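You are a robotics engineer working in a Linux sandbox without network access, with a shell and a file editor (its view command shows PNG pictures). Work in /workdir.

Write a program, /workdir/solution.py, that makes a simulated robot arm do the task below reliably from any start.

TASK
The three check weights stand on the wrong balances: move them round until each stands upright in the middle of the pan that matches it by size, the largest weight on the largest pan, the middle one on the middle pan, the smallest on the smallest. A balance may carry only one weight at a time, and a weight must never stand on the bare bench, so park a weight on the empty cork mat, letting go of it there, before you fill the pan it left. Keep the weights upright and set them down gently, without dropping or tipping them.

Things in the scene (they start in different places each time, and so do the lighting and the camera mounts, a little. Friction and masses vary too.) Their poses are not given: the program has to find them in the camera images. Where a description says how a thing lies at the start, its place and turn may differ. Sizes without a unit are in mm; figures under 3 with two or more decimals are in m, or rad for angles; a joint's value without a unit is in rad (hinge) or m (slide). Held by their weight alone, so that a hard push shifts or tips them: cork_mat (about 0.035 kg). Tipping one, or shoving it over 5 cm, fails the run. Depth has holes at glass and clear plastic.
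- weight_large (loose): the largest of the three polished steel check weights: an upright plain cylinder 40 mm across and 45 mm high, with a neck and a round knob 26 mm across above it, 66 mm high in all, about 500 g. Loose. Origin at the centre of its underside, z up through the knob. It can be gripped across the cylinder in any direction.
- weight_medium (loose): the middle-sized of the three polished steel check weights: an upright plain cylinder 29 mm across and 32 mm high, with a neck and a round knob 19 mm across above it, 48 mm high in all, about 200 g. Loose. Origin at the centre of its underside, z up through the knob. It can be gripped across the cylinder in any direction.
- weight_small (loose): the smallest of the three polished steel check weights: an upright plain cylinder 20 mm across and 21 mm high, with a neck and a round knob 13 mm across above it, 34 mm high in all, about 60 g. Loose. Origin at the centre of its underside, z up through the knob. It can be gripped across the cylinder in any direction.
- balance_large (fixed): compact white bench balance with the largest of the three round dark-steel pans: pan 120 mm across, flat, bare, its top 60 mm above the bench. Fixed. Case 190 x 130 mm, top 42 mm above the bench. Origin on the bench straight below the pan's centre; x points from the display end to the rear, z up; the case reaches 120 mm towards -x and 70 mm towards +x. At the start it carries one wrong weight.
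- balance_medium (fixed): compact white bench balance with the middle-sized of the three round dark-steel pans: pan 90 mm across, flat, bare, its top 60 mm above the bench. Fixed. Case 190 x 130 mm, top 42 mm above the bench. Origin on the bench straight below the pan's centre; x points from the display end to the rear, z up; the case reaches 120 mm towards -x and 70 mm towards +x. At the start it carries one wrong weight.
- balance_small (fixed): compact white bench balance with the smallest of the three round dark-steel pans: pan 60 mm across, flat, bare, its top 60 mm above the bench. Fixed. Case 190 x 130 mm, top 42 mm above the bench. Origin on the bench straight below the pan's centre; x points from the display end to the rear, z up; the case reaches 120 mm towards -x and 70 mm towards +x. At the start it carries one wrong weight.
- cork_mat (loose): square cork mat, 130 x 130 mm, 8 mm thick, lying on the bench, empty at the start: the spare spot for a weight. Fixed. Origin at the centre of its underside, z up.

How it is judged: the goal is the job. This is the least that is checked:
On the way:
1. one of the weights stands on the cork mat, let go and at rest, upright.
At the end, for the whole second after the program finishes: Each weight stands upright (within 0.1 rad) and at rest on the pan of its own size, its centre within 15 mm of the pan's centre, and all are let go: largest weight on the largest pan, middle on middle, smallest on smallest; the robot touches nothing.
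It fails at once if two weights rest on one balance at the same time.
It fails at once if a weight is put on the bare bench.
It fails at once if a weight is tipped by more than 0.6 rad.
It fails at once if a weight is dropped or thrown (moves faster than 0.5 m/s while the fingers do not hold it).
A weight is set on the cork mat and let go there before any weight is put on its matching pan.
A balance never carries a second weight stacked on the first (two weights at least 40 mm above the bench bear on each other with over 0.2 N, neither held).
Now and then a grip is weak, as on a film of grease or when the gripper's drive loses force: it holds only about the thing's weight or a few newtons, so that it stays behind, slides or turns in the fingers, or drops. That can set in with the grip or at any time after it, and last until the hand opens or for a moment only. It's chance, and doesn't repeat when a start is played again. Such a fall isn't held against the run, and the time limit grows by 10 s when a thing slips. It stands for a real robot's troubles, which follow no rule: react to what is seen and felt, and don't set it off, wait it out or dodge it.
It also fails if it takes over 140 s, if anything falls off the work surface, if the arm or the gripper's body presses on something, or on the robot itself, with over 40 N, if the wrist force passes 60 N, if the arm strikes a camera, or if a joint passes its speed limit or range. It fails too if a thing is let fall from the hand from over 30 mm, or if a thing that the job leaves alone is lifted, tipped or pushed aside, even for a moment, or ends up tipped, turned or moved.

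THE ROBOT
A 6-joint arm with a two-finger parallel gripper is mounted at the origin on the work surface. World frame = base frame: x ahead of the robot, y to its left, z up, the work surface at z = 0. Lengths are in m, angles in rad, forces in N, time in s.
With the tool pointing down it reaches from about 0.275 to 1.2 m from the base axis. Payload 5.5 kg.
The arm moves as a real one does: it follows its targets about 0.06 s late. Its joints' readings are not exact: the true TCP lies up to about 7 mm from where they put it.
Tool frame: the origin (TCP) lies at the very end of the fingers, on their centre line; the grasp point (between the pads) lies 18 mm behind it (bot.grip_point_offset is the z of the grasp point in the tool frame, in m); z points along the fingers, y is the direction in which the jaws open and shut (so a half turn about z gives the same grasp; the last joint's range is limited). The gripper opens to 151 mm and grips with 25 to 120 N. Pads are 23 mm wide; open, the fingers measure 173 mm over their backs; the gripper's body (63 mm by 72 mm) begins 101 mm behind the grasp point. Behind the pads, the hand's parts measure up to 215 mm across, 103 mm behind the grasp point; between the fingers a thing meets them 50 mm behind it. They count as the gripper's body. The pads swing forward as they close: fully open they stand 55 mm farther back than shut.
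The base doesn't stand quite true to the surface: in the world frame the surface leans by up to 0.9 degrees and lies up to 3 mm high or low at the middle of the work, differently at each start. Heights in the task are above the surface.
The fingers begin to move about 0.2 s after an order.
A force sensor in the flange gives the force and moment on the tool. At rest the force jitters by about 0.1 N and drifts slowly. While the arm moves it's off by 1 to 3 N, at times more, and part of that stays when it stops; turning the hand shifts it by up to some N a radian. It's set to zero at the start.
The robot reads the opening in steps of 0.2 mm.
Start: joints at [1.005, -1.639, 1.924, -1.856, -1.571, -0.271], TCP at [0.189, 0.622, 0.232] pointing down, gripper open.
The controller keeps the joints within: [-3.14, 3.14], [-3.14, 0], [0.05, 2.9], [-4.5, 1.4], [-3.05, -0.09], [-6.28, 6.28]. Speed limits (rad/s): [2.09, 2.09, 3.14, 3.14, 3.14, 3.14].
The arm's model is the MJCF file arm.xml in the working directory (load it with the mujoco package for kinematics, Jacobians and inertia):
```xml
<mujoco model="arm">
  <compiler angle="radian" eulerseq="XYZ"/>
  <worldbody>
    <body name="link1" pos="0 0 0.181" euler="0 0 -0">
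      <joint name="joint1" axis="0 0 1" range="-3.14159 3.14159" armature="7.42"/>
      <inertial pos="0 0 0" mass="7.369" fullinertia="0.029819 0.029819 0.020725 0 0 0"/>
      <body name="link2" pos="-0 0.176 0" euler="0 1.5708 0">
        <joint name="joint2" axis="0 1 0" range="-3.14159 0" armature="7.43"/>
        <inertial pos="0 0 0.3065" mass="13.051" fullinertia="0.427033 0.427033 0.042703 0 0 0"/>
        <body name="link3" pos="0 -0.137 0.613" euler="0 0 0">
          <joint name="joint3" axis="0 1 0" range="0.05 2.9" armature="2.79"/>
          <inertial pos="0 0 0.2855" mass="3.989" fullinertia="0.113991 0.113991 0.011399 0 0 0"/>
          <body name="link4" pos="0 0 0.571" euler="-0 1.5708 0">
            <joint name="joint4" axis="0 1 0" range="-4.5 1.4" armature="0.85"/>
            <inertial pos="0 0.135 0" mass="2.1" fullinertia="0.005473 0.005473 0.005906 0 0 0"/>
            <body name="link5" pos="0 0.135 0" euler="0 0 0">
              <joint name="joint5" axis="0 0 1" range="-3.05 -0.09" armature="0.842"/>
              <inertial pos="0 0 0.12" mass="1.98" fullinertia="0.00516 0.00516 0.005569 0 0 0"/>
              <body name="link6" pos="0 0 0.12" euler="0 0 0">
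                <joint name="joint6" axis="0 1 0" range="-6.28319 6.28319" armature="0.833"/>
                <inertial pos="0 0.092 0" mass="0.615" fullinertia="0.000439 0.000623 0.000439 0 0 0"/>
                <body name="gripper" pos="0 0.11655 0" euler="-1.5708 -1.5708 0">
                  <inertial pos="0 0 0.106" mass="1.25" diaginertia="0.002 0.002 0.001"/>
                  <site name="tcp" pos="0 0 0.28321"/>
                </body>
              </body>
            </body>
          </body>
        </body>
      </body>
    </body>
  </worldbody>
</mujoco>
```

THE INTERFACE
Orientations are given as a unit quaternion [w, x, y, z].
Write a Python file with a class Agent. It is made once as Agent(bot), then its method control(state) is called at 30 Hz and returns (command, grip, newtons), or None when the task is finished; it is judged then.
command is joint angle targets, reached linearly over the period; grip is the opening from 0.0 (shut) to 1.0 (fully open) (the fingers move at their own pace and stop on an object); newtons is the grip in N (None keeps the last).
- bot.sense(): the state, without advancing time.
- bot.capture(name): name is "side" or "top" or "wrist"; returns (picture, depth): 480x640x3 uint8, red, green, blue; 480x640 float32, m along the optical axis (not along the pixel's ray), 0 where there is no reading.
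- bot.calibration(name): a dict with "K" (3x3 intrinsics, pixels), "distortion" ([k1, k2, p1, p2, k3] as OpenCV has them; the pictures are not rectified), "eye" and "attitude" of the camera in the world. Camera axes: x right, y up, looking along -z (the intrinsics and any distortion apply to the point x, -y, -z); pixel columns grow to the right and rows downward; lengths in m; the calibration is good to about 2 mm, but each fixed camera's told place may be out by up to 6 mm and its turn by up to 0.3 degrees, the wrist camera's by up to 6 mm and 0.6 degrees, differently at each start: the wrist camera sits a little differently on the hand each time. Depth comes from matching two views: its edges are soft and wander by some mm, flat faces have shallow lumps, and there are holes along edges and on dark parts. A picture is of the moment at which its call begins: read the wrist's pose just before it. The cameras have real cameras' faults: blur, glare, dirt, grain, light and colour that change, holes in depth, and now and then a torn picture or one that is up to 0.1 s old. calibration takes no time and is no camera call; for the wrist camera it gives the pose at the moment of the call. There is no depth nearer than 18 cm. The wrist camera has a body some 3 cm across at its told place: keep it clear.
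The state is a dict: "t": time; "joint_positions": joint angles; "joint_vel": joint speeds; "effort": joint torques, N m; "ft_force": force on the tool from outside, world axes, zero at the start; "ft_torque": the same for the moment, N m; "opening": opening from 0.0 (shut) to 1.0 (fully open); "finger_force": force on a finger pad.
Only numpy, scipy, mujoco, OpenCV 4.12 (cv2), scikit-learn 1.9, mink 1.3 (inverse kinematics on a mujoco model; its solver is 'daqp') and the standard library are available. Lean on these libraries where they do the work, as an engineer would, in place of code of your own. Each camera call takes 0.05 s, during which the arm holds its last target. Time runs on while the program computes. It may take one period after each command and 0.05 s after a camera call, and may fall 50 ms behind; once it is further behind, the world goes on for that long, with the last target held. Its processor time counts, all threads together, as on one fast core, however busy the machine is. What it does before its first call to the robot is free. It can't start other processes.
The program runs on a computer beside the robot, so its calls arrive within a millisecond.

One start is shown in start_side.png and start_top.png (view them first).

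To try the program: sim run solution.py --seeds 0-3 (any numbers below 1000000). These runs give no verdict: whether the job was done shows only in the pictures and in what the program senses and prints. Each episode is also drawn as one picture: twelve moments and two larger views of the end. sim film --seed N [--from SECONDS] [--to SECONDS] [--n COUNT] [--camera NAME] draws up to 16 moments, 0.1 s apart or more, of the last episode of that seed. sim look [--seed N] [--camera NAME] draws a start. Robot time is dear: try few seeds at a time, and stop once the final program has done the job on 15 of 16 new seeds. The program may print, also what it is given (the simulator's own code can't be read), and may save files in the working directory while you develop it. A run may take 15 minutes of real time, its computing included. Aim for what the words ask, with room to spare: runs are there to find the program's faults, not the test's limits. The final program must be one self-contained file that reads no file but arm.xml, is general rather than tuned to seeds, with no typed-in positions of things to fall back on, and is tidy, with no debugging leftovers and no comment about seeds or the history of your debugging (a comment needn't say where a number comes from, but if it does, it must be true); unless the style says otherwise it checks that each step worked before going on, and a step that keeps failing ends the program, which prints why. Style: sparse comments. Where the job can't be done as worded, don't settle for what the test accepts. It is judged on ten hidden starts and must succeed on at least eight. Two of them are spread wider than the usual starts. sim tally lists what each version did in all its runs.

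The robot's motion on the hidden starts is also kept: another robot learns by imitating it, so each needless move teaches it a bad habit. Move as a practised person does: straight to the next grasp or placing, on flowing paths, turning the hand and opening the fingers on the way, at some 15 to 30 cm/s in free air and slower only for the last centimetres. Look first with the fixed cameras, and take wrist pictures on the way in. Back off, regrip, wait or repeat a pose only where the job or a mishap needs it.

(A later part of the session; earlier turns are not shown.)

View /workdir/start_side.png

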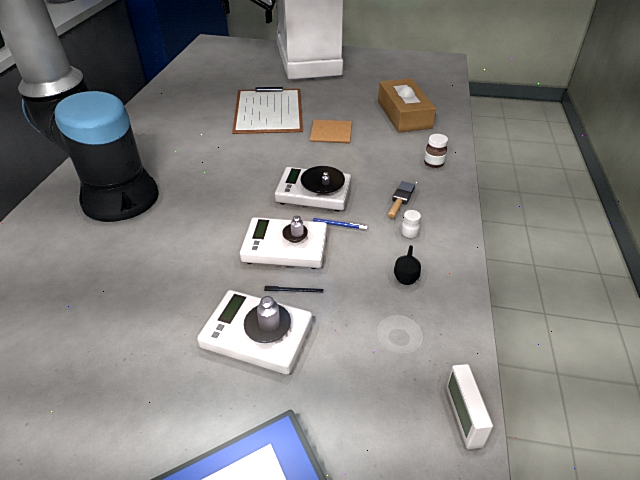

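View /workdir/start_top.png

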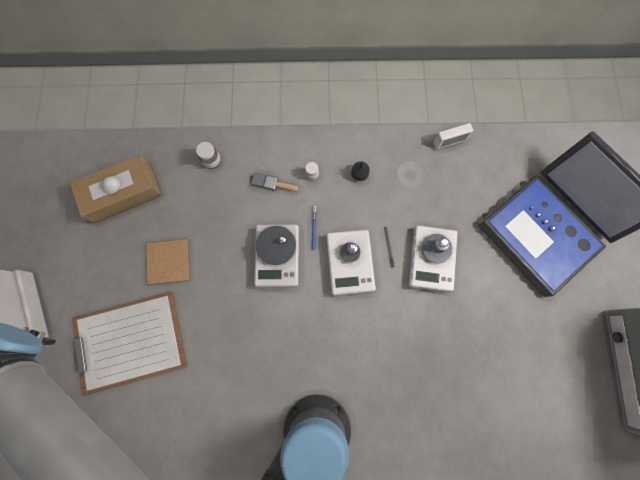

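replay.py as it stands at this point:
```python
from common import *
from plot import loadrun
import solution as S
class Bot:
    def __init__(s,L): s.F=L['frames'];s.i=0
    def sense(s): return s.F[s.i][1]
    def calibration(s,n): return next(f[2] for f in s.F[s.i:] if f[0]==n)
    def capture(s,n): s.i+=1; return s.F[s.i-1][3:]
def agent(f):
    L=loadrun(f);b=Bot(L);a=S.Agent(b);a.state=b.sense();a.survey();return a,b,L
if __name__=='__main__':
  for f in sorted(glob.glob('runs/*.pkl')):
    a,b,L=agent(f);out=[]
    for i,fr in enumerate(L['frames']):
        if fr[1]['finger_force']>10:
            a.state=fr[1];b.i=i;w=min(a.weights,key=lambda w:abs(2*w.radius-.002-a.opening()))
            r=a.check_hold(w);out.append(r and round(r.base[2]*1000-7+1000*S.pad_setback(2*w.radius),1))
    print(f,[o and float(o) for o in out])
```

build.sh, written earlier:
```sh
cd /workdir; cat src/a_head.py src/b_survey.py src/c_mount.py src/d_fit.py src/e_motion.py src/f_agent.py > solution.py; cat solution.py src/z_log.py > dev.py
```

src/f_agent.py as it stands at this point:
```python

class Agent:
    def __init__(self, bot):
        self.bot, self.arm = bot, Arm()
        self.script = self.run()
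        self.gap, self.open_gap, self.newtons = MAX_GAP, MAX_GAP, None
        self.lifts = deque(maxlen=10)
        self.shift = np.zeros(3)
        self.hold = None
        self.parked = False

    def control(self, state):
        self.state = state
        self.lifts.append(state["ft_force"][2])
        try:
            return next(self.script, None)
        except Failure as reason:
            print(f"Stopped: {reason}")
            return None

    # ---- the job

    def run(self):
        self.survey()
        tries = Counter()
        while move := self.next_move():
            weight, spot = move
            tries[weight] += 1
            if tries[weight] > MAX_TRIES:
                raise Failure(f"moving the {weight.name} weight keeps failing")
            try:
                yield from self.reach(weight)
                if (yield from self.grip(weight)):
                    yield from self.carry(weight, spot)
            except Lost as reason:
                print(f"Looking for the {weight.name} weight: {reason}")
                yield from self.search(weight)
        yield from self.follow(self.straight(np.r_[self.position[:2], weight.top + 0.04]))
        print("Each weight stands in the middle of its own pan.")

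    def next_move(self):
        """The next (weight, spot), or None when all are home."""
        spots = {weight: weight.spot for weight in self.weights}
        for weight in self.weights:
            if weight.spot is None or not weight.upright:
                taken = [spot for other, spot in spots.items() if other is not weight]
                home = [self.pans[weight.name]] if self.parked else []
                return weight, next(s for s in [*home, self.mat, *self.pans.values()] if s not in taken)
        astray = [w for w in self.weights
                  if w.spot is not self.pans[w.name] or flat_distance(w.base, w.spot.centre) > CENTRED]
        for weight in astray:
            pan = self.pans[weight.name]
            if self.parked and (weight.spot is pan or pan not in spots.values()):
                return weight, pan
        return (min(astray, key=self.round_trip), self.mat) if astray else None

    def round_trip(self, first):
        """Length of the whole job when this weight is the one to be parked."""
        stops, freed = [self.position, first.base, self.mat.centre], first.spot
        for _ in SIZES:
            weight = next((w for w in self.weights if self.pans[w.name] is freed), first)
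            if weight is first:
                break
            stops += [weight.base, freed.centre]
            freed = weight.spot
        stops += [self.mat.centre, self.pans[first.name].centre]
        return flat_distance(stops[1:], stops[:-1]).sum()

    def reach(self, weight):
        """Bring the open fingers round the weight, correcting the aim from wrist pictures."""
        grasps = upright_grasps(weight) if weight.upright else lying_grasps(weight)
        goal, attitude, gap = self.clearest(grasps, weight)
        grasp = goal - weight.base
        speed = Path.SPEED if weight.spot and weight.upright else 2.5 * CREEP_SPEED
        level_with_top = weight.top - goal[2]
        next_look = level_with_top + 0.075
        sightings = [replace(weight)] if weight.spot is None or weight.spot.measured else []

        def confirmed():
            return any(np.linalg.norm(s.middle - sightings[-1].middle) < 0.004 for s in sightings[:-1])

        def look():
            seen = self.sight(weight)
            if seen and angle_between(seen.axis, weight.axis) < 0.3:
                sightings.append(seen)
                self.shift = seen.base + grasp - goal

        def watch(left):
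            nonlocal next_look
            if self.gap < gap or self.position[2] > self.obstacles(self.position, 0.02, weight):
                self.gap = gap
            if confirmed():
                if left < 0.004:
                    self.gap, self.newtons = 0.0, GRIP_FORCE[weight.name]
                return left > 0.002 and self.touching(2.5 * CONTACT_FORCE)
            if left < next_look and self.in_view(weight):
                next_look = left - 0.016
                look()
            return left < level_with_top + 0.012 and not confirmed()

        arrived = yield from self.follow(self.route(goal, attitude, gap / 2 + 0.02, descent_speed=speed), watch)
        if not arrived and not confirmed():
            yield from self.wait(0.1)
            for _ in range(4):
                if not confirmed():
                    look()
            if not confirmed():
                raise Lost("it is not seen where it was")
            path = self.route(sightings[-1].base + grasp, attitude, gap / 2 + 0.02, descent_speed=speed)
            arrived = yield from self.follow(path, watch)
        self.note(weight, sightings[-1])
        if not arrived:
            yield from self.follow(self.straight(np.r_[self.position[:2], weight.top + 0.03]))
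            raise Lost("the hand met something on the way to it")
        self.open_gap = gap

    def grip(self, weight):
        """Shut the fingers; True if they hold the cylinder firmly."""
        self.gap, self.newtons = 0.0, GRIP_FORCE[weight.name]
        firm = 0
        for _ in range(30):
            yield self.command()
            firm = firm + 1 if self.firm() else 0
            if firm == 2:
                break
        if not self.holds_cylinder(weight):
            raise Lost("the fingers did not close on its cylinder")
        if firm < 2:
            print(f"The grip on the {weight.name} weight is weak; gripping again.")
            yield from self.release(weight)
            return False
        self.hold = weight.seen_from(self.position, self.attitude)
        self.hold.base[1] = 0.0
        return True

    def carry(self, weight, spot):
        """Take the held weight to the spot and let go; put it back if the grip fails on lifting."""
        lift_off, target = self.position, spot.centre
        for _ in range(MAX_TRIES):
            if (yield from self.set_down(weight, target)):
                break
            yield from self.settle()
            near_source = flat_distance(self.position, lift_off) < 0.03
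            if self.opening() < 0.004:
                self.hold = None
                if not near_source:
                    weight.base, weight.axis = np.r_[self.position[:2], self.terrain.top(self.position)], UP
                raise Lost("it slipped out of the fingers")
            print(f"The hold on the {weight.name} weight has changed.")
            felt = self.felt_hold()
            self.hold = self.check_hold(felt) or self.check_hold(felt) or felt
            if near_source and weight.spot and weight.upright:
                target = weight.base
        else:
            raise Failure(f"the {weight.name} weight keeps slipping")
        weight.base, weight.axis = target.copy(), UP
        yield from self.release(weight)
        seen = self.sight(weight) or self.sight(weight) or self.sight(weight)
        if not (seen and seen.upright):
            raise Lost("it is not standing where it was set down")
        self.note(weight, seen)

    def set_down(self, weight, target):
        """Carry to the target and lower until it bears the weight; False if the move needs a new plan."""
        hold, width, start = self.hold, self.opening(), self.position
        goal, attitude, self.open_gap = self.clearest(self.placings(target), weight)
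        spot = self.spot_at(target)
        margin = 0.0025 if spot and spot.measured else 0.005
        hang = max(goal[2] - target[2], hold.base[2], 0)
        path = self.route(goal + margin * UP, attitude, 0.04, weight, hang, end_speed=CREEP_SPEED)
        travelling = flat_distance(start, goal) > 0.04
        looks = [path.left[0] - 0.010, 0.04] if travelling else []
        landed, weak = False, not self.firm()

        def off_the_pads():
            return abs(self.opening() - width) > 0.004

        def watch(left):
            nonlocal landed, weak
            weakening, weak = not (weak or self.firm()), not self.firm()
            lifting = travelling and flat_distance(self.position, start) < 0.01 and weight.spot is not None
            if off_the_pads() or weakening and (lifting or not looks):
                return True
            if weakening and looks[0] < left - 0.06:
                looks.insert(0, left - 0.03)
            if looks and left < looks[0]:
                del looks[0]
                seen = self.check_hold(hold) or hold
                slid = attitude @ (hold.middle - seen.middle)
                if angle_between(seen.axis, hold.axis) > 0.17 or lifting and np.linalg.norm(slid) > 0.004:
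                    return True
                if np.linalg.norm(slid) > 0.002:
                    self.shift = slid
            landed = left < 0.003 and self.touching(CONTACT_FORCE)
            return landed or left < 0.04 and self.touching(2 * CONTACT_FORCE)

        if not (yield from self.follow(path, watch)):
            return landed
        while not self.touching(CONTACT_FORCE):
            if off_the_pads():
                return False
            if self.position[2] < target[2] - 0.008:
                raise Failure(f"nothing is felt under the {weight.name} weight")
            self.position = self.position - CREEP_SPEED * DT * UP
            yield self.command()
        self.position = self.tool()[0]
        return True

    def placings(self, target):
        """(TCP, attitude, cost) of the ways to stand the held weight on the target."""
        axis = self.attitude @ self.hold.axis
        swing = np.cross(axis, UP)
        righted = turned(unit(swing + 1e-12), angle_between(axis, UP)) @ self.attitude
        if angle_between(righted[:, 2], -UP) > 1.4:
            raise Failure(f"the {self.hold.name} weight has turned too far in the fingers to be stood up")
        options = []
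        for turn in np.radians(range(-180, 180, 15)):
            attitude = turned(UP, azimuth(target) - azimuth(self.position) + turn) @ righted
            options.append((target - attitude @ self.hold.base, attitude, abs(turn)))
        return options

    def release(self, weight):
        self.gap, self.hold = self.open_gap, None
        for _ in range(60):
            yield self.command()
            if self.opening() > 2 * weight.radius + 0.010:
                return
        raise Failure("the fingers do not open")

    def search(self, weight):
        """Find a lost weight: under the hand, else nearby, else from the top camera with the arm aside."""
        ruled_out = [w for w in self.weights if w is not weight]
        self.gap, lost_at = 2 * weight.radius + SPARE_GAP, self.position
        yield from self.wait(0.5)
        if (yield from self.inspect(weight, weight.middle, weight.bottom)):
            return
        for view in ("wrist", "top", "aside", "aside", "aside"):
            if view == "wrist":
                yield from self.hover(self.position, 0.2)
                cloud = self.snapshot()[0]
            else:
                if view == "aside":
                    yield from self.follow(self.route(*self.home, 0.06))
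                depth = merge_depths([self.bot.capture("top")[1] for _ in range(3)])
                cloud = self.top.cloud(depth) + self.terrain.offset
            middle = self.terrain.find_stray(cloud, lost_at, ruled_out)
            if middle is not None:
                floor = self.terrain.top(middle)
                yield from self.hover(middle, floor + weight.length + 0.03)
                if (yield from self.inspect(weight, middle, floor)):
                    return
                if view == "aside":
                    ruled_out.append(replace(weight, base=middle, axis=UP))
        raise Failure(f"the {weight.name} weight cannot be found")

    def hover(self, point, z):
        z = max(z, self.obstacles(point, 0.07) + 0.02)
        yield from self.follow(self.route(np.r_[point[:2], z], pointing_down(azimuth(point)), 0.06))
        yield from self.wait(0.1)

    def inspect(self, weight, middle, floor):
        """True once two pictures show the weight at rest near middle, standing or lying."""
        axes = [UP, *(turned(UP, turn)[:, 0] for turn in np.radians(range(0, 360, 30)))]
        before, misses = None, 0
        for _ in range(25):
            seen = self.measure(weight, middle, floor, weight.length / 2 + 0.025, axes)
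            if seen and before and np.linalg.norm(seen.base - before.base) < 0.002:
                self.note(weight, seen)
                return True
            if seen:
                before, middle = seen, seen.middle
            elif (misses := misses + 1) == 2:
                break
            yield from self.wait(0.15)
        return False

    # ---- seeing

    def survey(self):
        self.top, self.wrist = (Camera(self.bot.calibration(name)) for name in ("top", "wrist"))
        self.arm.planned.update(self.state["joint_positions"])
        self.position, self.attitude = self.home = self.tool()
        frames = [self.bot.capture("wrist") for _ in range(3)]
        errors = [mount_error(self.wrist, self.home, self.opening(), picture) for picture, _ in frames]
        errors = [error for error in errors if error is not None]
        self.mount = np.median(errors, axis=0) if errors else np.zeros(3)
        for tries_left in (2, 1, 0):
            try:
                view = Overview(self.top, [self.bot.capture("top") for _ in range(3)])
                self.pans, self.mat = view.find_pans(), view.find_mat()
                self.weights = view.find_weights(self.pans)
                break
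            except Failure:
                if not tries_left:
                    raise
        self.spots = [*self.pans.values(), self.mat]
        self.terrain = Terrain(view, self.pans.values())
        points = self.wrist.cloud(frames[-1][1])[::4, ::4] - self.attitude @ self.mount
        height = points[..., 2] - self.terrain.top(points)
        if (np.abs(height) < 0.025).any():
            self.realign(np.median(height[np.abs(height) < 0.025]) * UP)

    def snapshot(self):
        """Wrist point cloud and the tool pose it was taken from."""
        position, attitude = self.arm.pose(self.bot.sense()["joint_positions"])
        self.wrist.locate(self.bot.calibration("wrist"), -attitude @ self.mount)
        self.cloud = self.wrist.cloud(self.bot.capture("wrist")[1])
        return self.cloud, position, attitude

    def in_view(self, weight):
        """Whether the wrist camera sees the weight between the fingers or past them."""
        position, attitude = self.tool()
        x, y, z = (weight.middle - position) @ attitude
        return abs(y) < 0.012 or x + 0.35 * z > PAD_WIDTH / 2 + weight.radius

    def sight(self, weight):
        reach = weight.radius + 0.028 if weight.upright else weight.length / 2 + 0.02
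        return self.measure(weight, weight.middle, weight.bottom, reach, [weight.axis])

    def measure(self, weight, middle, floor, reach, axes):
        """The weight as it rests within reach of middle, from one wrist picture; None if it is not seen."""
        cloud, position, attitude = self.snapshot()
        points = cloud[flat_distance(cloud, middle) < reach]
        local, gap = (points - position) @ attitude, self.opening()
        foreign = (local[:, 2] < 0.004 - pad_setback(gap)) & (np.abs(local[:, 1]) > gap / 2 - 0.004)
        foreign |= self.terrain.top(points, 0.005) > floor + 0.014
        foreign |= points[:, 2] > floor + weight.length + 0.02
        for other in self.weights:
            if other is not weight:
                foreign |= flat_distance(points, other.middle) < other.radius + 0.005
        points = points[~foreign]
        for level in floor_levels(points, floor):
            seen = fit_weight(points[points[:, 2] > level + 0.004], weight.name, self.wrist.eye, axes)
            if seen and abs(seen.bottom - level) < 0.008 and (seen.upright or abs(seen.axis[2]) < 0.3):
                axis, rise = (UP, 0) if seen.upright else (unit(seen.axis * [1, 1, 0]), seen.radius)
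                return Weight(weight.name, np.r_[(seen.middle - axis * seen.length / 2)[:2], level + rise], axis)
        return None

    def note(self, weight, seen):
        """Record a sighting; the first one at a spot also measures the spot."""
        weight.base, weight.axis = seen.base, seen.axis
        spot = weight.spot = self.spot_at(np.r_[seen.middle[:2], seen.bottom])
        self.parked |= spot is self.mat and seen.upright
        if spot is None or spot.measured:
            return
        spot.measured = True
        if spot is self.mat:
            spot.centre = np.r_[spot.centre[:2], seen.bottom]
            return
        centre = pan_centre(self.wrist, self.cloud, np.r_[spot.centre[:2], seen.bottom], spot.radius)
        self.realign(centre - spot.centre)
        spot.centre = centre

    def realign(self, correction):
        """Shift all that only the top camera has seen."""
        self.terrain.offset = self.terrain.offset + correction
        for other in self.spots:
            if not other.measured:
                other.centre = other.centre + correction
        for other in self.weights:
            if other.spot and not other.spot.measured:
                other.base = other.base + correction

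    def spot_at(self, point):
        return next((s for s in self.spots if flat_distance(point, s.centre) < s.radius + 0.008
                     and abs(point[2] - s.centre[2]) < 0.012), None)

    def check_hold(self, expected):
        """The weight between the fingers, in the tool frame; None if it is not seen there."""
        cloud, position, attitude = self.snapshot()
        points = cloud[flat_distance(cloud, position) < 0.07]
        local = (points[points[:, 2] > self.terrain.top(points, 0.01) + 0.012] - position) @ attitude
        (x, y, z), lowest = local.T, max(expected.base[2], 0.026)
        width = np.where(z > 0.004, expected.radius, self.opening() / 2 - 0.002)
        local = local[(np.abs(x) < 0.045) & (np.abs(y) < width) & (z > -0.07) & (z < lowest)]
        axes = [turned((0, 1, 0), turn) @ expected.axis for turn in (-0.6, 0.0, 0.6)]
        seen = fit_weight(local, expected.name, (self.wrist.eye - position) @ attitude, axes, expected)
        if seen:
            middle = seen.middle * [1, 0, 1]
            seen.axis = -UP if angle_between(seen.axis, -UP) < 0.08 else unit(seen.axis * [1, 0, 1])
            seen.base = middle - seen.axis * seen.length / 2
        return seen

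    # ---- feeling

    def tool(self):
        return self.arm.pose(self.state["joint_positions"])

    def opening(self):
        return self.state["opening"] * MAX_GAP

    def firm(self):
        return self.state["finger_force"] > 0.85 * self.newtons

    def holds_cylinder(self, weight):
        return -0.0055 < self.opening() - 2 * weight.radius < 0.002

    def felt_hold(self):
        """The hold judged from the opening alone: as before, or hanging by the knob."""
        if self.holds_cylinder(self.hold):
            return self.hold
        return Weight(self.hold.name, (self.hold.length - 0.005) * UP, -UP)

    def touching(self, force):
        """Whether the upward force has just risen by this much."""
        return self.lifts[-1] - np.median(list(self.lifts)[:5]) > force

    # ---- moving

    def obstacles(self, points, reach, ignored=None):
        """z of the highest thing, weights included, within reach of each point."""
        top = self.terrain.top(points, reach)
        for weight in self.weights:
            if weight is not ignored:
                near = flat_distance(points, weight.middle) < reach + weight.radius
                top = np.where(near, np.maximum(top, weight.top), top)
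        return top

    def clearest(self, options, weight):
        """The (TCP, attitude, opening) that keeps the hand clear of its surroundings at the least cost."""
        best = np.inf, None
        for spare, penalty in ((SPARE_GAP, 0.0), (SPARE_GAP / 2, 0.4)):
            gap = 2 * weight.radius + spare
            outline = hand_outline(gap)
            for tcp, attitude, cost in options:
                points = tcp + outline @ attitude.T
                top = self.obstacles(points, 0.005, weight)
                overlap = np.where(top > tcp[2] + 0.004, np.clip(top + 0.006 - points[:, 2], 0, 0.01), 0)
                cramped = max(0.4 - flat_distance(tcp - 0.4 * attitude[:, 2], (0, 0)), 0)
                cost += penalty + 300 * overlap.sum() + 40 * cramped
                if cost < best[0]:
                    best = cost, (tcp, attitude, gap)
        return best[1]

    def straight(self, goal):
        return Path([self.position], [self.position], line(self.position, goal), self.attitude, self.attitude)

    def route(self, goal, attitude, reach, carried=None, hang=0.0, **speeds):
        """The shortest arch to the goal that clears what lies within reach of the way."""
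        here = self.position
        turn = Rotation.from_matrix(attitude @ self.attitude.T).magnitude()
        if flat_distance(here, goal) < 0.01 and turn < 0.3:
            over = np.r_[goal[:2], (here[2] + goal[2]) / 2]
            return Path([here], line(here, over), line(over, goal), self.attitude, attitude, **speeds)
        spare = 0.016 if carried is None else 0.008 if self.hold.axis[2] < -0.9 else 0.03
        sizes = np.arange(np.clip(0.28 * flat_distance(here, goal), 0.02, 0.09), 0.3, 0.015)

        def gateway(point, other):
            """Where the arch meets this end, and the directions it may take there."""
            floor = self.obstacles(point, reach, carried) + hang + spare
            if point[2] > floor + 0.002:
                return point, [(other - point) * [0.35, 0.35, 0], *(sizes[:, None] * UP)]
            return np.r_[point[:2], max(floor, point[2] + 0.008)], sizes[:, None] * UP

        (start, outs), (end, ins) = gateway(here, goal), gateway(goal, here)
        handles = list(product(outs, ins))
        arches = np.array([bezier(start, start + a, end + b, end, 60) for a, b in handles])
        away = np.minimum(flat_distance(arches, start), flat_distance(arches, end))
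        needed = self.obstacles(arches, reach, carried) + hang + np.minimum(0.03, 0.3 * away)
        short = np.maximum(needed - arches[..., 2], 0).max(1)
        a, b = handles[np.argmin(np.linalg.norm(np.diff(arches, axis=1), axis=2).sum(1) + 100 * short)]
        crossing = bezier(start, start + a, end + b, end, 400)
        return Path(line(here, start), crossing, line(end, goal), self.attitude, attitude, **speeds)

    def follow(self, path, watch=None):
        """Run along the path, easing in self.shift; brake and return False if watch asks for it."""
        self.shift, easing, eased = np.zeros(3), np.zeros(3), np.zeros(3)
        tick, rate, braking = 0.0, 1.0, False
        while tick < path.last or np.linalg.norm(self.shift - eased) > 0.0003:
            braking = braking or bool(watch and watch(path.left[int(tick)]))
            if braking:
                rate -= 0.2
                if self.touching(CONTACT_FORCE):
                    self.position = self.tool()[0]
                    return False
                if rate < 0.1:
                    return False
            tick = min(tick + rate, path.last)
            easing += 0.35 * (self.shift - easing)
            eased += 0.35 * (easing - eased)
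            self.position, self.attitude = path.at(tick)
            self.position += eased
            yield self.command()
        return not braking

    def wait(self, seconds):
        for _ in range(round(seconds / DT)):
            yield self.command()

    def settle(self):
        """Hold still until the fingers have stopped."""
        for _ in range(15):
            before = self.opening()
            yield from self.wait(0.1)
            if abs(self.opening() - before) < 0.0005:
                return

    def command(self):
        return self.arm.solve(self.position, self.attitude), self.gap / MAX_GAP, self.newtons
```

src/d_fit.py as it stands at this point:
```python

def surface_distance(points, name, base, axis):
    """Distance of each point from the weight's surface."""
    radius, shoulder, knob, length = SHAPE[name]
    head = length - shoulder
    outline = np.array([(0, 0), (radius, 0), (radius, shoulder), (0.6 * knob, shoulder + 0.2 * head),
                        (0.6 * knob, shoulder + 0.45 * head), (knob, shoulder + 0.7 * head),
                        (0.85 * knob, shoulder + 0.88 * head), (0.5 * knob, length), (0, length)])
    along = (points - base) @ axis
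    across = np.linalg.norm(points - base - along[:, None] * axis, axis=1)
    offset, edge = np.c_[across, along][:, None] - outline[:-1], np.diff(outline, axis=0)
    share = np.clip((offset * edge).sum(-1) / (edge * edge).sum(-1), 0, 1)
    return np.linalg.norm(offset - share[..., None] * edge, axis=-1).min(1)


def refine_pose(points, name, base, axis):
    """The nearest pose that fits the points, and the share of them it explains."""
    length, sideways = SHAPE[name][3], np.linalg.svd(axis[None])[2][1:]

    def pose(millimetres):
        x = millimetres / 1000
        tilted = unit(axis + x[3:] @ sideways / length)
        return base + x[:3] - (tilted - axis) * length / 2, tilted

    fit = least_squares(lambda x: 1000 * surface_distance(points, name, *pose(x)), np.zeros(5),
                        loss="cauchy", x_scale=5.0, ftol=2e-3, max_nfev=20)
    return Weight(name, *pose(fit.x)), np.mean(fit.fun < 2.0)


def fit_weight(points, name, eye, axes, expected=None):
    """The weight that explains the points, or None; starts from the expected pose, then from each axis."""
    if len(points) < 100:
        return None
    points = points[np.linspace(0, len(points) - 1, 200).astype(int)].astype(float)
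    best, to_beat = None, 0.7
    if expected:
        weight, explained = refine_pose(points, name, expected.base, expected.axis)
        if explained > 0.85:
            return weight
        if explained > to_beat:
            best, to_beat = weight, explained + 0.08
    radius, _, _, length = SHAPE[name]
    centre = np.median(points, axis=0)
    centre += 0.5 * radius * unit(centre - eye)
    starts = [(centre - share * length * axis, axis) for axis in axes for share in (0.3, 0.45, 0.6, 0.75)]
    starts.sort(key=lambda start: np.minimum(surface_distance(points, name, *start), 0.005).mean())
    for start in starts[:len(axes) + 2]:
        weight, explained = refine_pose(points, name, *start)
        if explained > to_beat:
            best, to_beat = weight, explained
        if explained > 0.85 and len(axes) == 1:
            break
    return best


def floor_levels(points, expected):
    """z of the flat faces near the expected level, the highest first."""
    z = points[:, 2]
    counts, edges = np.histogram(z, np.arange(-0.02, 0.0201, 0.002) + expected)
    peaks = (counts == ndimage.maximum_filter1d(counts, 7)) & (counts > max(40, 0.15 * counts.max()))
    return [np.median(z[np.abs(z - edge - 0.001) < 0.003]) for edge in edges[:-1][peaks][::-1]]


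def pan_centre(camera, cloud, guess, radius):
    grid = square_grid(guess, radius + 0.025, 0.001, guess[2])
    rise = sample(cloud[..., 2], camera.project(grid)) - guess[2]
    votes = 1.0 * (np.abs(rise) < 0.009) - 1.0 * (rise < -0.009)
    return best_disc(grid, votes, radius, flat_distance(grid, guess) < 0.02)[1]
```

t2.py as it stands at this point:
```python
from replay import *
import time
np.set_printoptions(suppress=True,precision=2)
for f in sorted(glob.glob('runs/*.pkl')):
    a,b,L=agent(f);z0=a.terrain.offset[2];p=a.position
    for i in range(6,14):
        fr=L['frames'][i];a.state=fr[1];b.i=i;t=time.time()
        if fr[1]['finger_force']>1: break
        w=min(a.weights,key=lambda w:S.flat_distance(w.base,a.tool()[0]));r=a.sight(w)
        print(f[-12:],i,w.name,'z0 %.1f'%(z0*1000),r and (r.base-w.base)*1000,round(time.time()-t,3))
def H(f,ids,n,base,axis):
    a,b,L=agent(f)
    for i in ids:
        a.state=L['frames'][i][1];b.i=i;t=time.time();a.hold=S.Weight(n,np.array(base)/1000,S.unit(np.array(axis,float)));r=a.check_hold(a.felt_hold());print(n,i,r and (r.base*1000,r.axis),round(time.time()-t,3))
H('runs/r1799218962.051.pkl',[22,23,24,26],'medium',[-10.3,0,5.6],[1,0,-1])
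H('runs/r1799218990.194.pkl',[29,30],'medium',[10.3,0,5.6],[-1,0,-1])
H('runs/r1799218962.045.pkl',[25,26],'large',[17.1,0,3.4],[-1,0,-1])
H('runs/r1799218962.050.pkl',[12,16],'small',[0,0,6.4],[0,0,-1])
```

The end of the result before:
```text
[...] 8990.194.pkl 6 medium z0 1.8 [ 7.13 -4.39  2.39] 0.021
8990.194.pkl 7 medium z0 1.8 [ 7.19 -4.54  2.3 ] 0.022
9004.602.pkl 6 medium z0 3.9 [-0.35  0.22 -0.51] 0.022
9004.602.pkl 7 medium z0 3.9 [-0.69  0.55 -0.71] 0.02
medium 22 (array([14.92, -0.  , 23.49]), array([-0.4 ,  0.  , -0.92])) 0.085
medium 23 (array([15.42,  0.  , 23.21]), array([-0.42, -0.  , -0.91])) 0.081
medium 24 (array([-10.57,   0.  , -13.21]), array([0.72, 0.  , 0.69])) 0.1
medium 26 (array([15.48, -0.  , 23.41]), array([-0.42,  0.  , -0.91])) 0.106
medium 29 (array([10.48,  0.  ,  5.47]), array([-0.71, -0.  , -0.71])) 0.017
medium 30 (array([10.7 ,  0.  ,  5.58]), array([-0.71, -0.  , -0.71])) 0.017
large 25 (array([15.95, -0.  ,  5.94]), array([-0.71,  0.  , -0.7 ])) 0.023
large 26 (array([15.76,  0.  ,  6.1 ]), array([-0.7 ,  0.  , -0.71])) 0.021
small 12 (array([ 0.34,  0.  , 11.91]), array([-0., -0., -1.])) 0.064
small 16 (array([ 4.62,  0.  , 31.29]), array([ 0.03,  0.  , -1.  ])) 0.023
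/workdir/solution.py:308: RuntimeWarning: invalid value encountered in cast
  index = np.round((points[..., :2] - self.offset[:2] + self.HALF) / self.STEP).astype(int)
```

```bash
cd /workdir; python - <<'E'
s=open('src/f_agent.py').read()
def rep(a,b):
    global s
    assert s.count(a)==1,(s.count(a),a); s=s.replace(a,b)
a=s.index("        points = points[~foreign]\n");b=s.index("    def note(")
s=s[:a]+'''        for level in floor_levels(points[~foreign], floor):
            above = points[:, 2] > level + 0.004
            seen = fit_weight(points[above & ~foreign], weight.name, self.wrist.eye, axes)
            if seen is None or abs(seen.bottom - level) > 0.008:
                continue
            if seen.upright:
                return Weight(weight.name, np.r_[seen.middle[:2], level], UP)
            if abs(seen.axis[2]) < 0.3:
                lying = Weight(weight.name, np.r_[seen.base[:2], level + seen.radius], unit(seen.axis * [1, 1, 0]))
                return right_way_round(lying, points[above])
        return None

'''+s[b:]
rep('''        points = self.wrist.cloud(frames[-1][1])[::4, ::4] - self.attitude @ self.mount
''','''        depth = merge_depths([depth for _, depth in frames])
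        points = self.wrist.cloud(depth)[depth > 0][::16] - self.attitude @ self.mount
''')
open('src/f_agent.py','w').write(s)
s=open('src/d_fit.py').read()
rep('def floor_levels','''def right_way_round(weight, points):
    """A lying cylinder fits either way round; the knob decides."""
    flipped = Weight(weight.name, weight.base + SHAPE[weight.name][1] * weight.axis, -weight.axis)
    return max(weight, flipped, key=lambda w: np.sum(surface_distance(points, w.name, w.base, w.axis) < 0.002))


def floor_levels''')
open('src/d_fit.py','w').write(s)
E
sh build.sh; cat > t3.py <<'E'
from replay import *
import time
np.set_printoptions(suppress=True,precision=3)
axes = [S.UP, *(S.turned(S.UP, turn)[:, 0] for turn in np.radians(range(0, 360, 30)))]
def I(f,ids,n,mid,fl):
    a,b,L=agent(f)
    w=next(w for w in a.weights if w.name==n)
    if n=='large' and fl>.01: next(w for w in a.weights if w.name=='medium').base=np.array([.58,-.0184,.012])
    for i in ids:
        a.state=L['frames'][i][1];b.i=i;t=time.time();r=a.measure(w,np.array(mid),fl,w.length/2+.025,axes);print(n,i,r and (r.base,r.axis),round(time.time()-t,3))
I('runs/r1799218962.051.pkl',[19,20,21],'medium',[.66,.255,.02],0.)
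I('runs/r1799218990.194.pkl',[26,27,28],'medium',[.61,.21,.02],0.)
I('runs/r1799218962.045.pkl',[21,22,23,24],'large',[.61,-.27,.02],0.)
I('runs/r1799219004.602.pkl',[22,23,32],'large',[.545,-.025,.04],0.012)
E
OMP_NUM_THREADS=1 python t3.py
```

```text
medium 19 (array([0.677, 0.246, 0.014]), array([-0.914,  0.405,  0.   ])) 0.217
medium 20 (array([0.677, 0.247, 0.015]), array([-0.919,  0.393,  0.   ])) 0.19
medium 21 (array([0.677, 0.247, 0.015]), array([-0.916,  0.402,  0.   ])) 0.211
medium 26 (array([0.615, 0.193, 0.013]), array([-0.212,  0.977,  0.   ])) 0.239
medium 27 (array([0.615, 0.193, 0.013]), array([-0.204,  0.979, -0.   ])) 0.182
medium 28 (array([0.615, 0.194, 0.013]), array([-0.2 ,  0.98, -0.  ])) 0.185
large 21 (array([ 0.622, -0.25 ,  0.021]), array([-0.527, -0.85 , -0.   ])) 0.2
large 22 (array([ 0.622, -0.25 ,  0.021]), array([-0.539, -0.843, -0.   ])) 0.186
large 23 (array([ 0.623, -0.25 ,  0.021]), array([-0.536, -0.844, -0.   ])) 0.209
large 24 (array([ 0.622, -0.25 ,  0.021]), array([-0.528, -0.85 , -0.   ])) 0.189
large 22 (array([ 0.544, -0.014,  0.012]), array([0., 0., 1.])) 0.168
large 23 (array([ 0.544, -0.014,  0.012]), array([0., 0., 1.])) 0.215
large 32 (array([ 0.544, -0.014,  0.012]), array([0., 0., 1.])) 0.216
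```

```bash
cd /workdir; mkdir -p old; mv runs/* old/; sim run inject.py --seeds 25-32 | grep -v "measure None\|drawn"
```

```text
seed 25: ran (41.78 s, 1.07 s of it while the program computed)
  peaks (forces smoothed over 0.04 s; joint_speed as a share of its limit): {'wrist_N': 12.49, 'joint_speed': 0.46}
  printed:
      t=4.43 note medium small pan up [517.  110.6  62.6] off [2.  1.6 0. ]
      t=8.03 note medium cork mat up [ 566.3 -283.8   11.4] off [-0.7  0.2  0. ]
      t=10.48 note small large pan up [ 473.5 -117.4   63.6] off [-27.5  14.6   0. ]
      t=13.25 note small small pan up [515.4 108.8  62.1] off [ 0.4 -0.2 -0.5]
      t=16.07 note large medium pan up [535.9 364.2  62. ] off [-3.1 -1.8  0. ]
      INJECT t=17.05 large [0.528 0.253 0.133]
    Looking for the large weight: it slipped out of the fingers
      t=21.48 note large None [-0.29  0.96  0.  ] [514.1 177.3  22.7] off None
    log runs/r1799219233.293.pkl
      t=26.51 note large None [-0.27  0.96  0.  ] [515.1 176.3  23.5] off None
      t=31.07 note large large pan up [ 500.9 -131.3   62.9] off [-0.1  0.7 -0.7]
      t=34.81 note medium cork mat up [ 566.3 -282.8   12.3] off [-0.7  1.2  0.8]
      t=39.34 note medium medium pan up [539.5 365.7  61.3] off [ 0.5 -0.3 -0.6]
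    Each weight stands in the middle of its own pan.
    log runs/r1799219233.293.pkl
seed 26: ran (62.59 s, 5.39 s of it while the program computed)
  peaks (forces smoothed over 0.04 s; joint_speed as a share of its limit): {'wrist_N': 10.87, 'joint_speed': 0.26}
  printed:
      t=5.53 note medium small pan up [ 583.3 -115.3   59.6] off [3.3 6.7 0. ]
      t=9.96 note medium cork mat up [528.7 467.7   5. ] off [0.7 0.7 0. ]
      t=12.94 note small large pan up [536.9 131.   58.1] off [-19.1  24.    0. ]
      INJECT t=14.71 small [ 0.579 -0.118  0.092]
    Looking for the small weight: it slipped out of the fingers
      t=23.57 note small small pan up [ 579.3 -122.1   59.6] off [-0.7 -0.1 -0. ]
    log runs/r1799219233.212.pkl
      t=26.25 note large medium pan up [ 544.3 -363.7   61.3] off [-1.7  7.3  0. ]
    Looking for the large weight: the fingers did not close on its cylinder
      t=30.85 note large medium pan up [ 545.5 -363.7   61.5] off [-0.5  7.3  0.2]
    log runs/r1799219233.212.pkl
      t=32.20 note large medium pan up [ 545.4 -364.2   61.5] off [-0.6  6.8  0.2]
    Looking for the large weight: the fingers did not close on its cylinder
      t=36.76 note large medium pan up [ 545.9 -363.5   61.6] off [-0.1  7.5  0.2]
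    log runs/r1799219233.212.pkl
      t=38.14 note large medium pan up [ 545.7 -363.6   61.5] off [-0.3  7.4  0.2]
    Looking for the large weight: the fingers did not close on its cylinder
      t=42.70 note large medium pan up [ 545.9 -363.1   61.6] off [-0.1  7.9  0.2]
    log runs/r1799219233.212.pkl
      t=44.12 note large medium pan up [ 546.2 -363.1   61.5] off [0.2 7.9 0.2]
    Looking for the large weight: the fingers did not close on its cylinder
      t=48.73 note large medium pan up [ 546.7 -362.6   61.5] off [0.7 8.4 0.2]
    log runs/r1799219233.212.pkl
      t=50.17 note large medium pan up [ 546.8 -362.8   61.6] off [0.8 8.2 0.3]
    Looking for the large weight: the fingers did not close on its cylinder
      t=54.77 note large medium pan up [ 547.  -362.1   61.5] off [1.  8.9 0.2]
    log runs/r1799219233.212.pkl
      t=56.19 note large medium pan up [ 547.1 -362.6   61.6] off [1.1 8.4 0.3]
    Looking for the large weight: the fingers did not close on its cylinder
      t=60.85 note large medium pan up [ 547.6 -362.    61.5] off [1.6 9.  0.2]
    log runs/r1799219233.212.pkl
    Stopped: moving the large weight keeps failing
    log runs/r1799219233.212.pkl
seed 27: ran (39.47 s, 1.4 s of it while the program computed)
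  peaks (forces smoothed over 0.04 s; joint_speed as a share of its limit): {'wrist_N': 11.89, 'joint_speed': 0.51}
  printed:
      t=3.92 note medium small pan up [581.1 364.8  68.5] off [-8.9 -2.2  0. ]
      INJECT t=5.08 medium [0.581 0.214 0.13 ]
    Looking for the medium weight: it slipped out of the fingers
      t=10.08 note medium None [-1.   -0.04 -0.  ] [702.1 148.9  21.5] off None
    log runs/r1799219233.220.pkl
      t=12.89 note medium None [-1.   -0.04  0.  ] [702.2 149.3  21.4] off None
      t=17.16 note medium cork mat up [580.3 -18.7  13.4] off [ 0.3 -0.7  0. ]
      t=19.94 note small large pan up [523.5 136.1  64.5] off [-7.5  8.1  0. ]
      t=22.68 note small small pan up [590.9 367.1  68.1] off [ 0.9  0.1 -0.3]
      t=27.49 note large medium pan up [ 570.3 -372.8   61.2] off [ 3.3 -1.8  0. ]
      t=31.19 note large large pan up [530.2 127.4  65. ] off [-0.8 -0.6  0.4]
      t=33.86 note medium cork mat up [582.  -20.7  12.3] off [ 2.  -2.7 -1.1]
      t=37.02 note medium medium pan up [ 566.5 -371.3   61.1] off [-0.5 -0.3 -0.1]
    Each weight stands in the middle of its own pan.
    log runs/r1799219233.220.pkl
seed 28: ran (38.23 s, 0.82 s of it while the program computed)
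  peaks (forces smoothed over 0.04 s; joint_speed as a share of its limit): {'wrist_N': 14.36, 'joint_speed': 0.37}
  printed:
      t=4.42 note small large pan up [577.4 144.5  66.3] off [22.4 20.5  0. ]
      INJECT t=5.28 small [0.571 0.213 0.096]
    Looking for the small weight: it slipped out of the fingers
      t=6.77 note small cork mat [-0.17  0.99  0.  ] [565.1 280.4  24.2] off [  1.1 -13.6  10. ]
    log runs/r1799219233.327.pkl
      t=10.57 note small cork mat [-0.15  0.99  0.  ] [565.1 280.4  24.1] off [  1.1 -13.6   9.9]
      t=14.54 note small cork mat up [563.6 292.6  12.4] off [-0.4 -1.4 -1.8]
      t=18.54 note large medium pan up [ 507.1 -137.4   65.3] off [ 2.1 -7.4  0. ]
      t=21.38 note large large pan up [554.  123.5  66.1] off [-1.  -0.5 -0.2]
      t=25.19 note medium small pan up [ 577.8 -352.7   66.2] off [-6.2  1.3  0. ]
      t=27.89 note medium medium pan up [ 504.3 -130.3   65. ] off [-0.7 -0.3 -0.3]
      t=31.26 note small cork mat up [565.6 291.7  14.3] off [ 1.6 -2.3  0. ]
      t=35.86 note small small pan up [ 583.4 -354.5   66. ] off [-0.6 -0.5 -0.3]
    Each weight stands in the middle of its own pan.
    log runs/r1799219233.327.pkl
seed 29: stopped at 33.93 s: the force at the wrist passed 60 N (33.93 s, 1.57 s of it while the program computed)
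  peaks (forces smoothed over 0.04 s; joint_speed as a share of its limit): {'wrist_N': 64.43, 'joint_speed': 0.32}
  printed:
      t=5.45 note medium small pan up [ 511.5 -140.6   63.2] off [-1.5 -3.6  0. ]
      t=9.28 note medium cork mat up [582.3 320.3   4.7] off [0.3 0.3 0. ]
      t=11.90 note small large pan up [508.   94.9  59.4] off [  5.  -14.1   0. ]
      INJECT t=13.05 small [ 0.511 -0.042  0.126]
    Looking for the small weight: it slipped out of the fingers
      t=29.76 note small None [-0.82  0.58 -0.  ] [516.1  15.1  11. ] off None
    log runs/r1799219286.970.pkl
      t=33.77 note small None [-0.83  0.56 -0.  ] [516.1  15.6  10.9] off None
seed 30: ran (34.12 s, 1.37 s of it while the program computed)
  peaks (forces smoothed over 0.04 s; joint_speed as a share of its limit): {'wrist_N': 16.9, 'joint_speed': 0.22}
  printed:
      t=3.83 note small large pan up [611.9 377.7  58.4] off [18.9 22.7  0. ]
      t=7.20 note small cork mat up [465.6 102.9   5.9] off [ 0.6 -0.1  0. ]
      t=10.95 note large medium pan up [ 521.4 -358.9   63.1] off [-0.6  6.1  0. ]
      t=15.42 note large large pan up [592.4 354.6  58.8] off [-0.6 -0.4  0.4]
      t=19.17 note medium small pan up [ 569.9 -105.3   61.3] off [-8.1  6.7  0. ]
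      t=22.00 note medium medium pan up [ 521.8 -365.1   63.1] off [-0.2 -0.1 -0.1]
      t=25.57 note small cork mat up [464.9 103.9   5.9] off [-0.1  0.9  0.1]
      INJECT t=27.30 small [ 0.576 -0.107  0.093]
    Looking for the small weight: it slipped out of the fingers
      t=32.07 note small small pan up [ 577.1 -111.7   61.3] off [-0.9  0.3  0. ]
    log runs/r1799219287.038.pkl
    Each weight stands in the middle of its own pan.
    log runs/r1799219287.038.pkl
seed 31: ran (38.6 s, 1.67 s of it while the program computed)
  peaks (forces smoothed over 0.04 s; joint_speed as a share of its limit): {'wrist_N': 12.6, 'joint_speed': 0.22}
  printed:
      t=4.55 note small large pan up [608.4 127.1  66.2] off [10.4 18.1  0. ]
      t=7.42 note small cork mat up [604.3 328.2  14.7] off [0.3 0.2 0. ]
      t=11.13 note large medium pan up [ 565.2 -145.3   64.1] off [-0.8 -5.3  0. ]
      t=13.90 note large large pan up [597.9 109.   65.5] off [-0.1  0.  -0.7]
      t=17.75 note medium small pan up [ 587.7 -376.4   63.8] off [0.7 2.6 0. ]
      INJECT t=19.38 medium [ 0.566 -0.145  0.096]
    Looking for the medium weight: it slipped out of the fingers
      t=28.14 note medium medium pan up [ 564.1 -140.6   63.8] off [-1.9 -0.6 -0.3]
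    log runs/r1799219295.021.pkl
      t=31.45 note small cork mat up [605.3 326.7  14.5] off [ 1.3 -1.3 -0.2]
      t=36.28 note small small pan up [ 586.6 -379.5   63. ] off [-0.4 -0.5 -0.8]
    Each weight stands in the middle of its own pan.
    log runs/r1799219295.021.pkl
seed 32: ran (62.18 s, 5.51 s of it while the program computed)
  peaks (forces smoothed over 0.04 s; joint_speed as a share of its limit): {'wrist_N': 17.9, 'joint_speed': 0.23}
  printed:
      t=3.73 note medium small pan up [553.9 367.5  62.7] off [-9.1 -1.5  0. ]
      t=8.22 note medium cork mat up [ 489.1 -284.2   10.2] off [ 0.1 -0.2  0. ]
      t=11.51 note small large pan up [606.6 102.7  62.8] off [ 22.6 -12.3   0. ]
      INJECT t=13.31 small [0.564 0.365 0.095]
    Looking for the small weight: it slipped out of the fingers
      t=22.15 note small small pan up [562.3 368.9  62.9] off [-0.7 -0.1  0.2]
    log runs/r1799219326.217.pkl
      t=25.67 note large medium pan up [ 564.7 -106.8   62.5] off [-3.3  3.2  0. ]
    Looking for the large weight: the fingers did not close on its cylinder
      t=30.29 note large medium pan up [ 565.2 -106.5   62.7] off [-2.8  3.5  0.2]
    log runs/r1799219326.217.pkl
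      t=31.68 note large medium pan up [ 565.3 -106.5   62.7] off [-2.7  3.5  0.2]
    Looking for the large weight: the fingers did not close on its cylinder
      t=36.33 note large medium pan up [ 565.5 -106.3   62.7] off [-2.5  3.7  0.2]
    log runs/r1799219326.217.pkl
      t=37.69 note large medium pan up [ 565.7 -106.2   62.7] off [-2.3  3.8  0.2]
    Looking for the large weight: the fingers did not close on its cylinder
      t=42.34 note large medium pan up [ 565.7 -106.    62.7] off [-2.3  4.   0.2]
    log runs/r1799219326.217.pkl
      t=43.70 note large medium pan up [ 565.9 -105.9   62.7] off [-2.1  4.1  0.1]
    Looking for the large weight: the fingers did not close on its cylinder
      t=48.37 note large medium pan up [ 566.1 -105.5   62.7] off [-1.9  4.5  0.2]
    log runs/r1799219326.217.pkl
      t=49.74 note large medium pan up [ 565.9 -105.6   62.8] off [-2.1  4.4  0.3]
    Looking for the large weight: the fingers did not close on its cylinder
      t=54.38 note large medium pan up [ 566.5 -105.6   62.7] off [-1.5  4.4  0.2]
    log runs/r1799219326.217.pkl
      t=55.78 note large medium pan up [ 566.4 -105.    62.6] off [-1.6  5.   0.1]
    Looking for the large weight: the fingers did not close on its cylinder
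      t=60.48 note large medium pan up [ 566.6 -105.1   62.6] off [-1.4  4.9  0.1]
    log runs/r1799219326.217.pkl
    Stopped: moving the large weight keeps failing
    log runs/r1799219326.217.pkl
8 run
```

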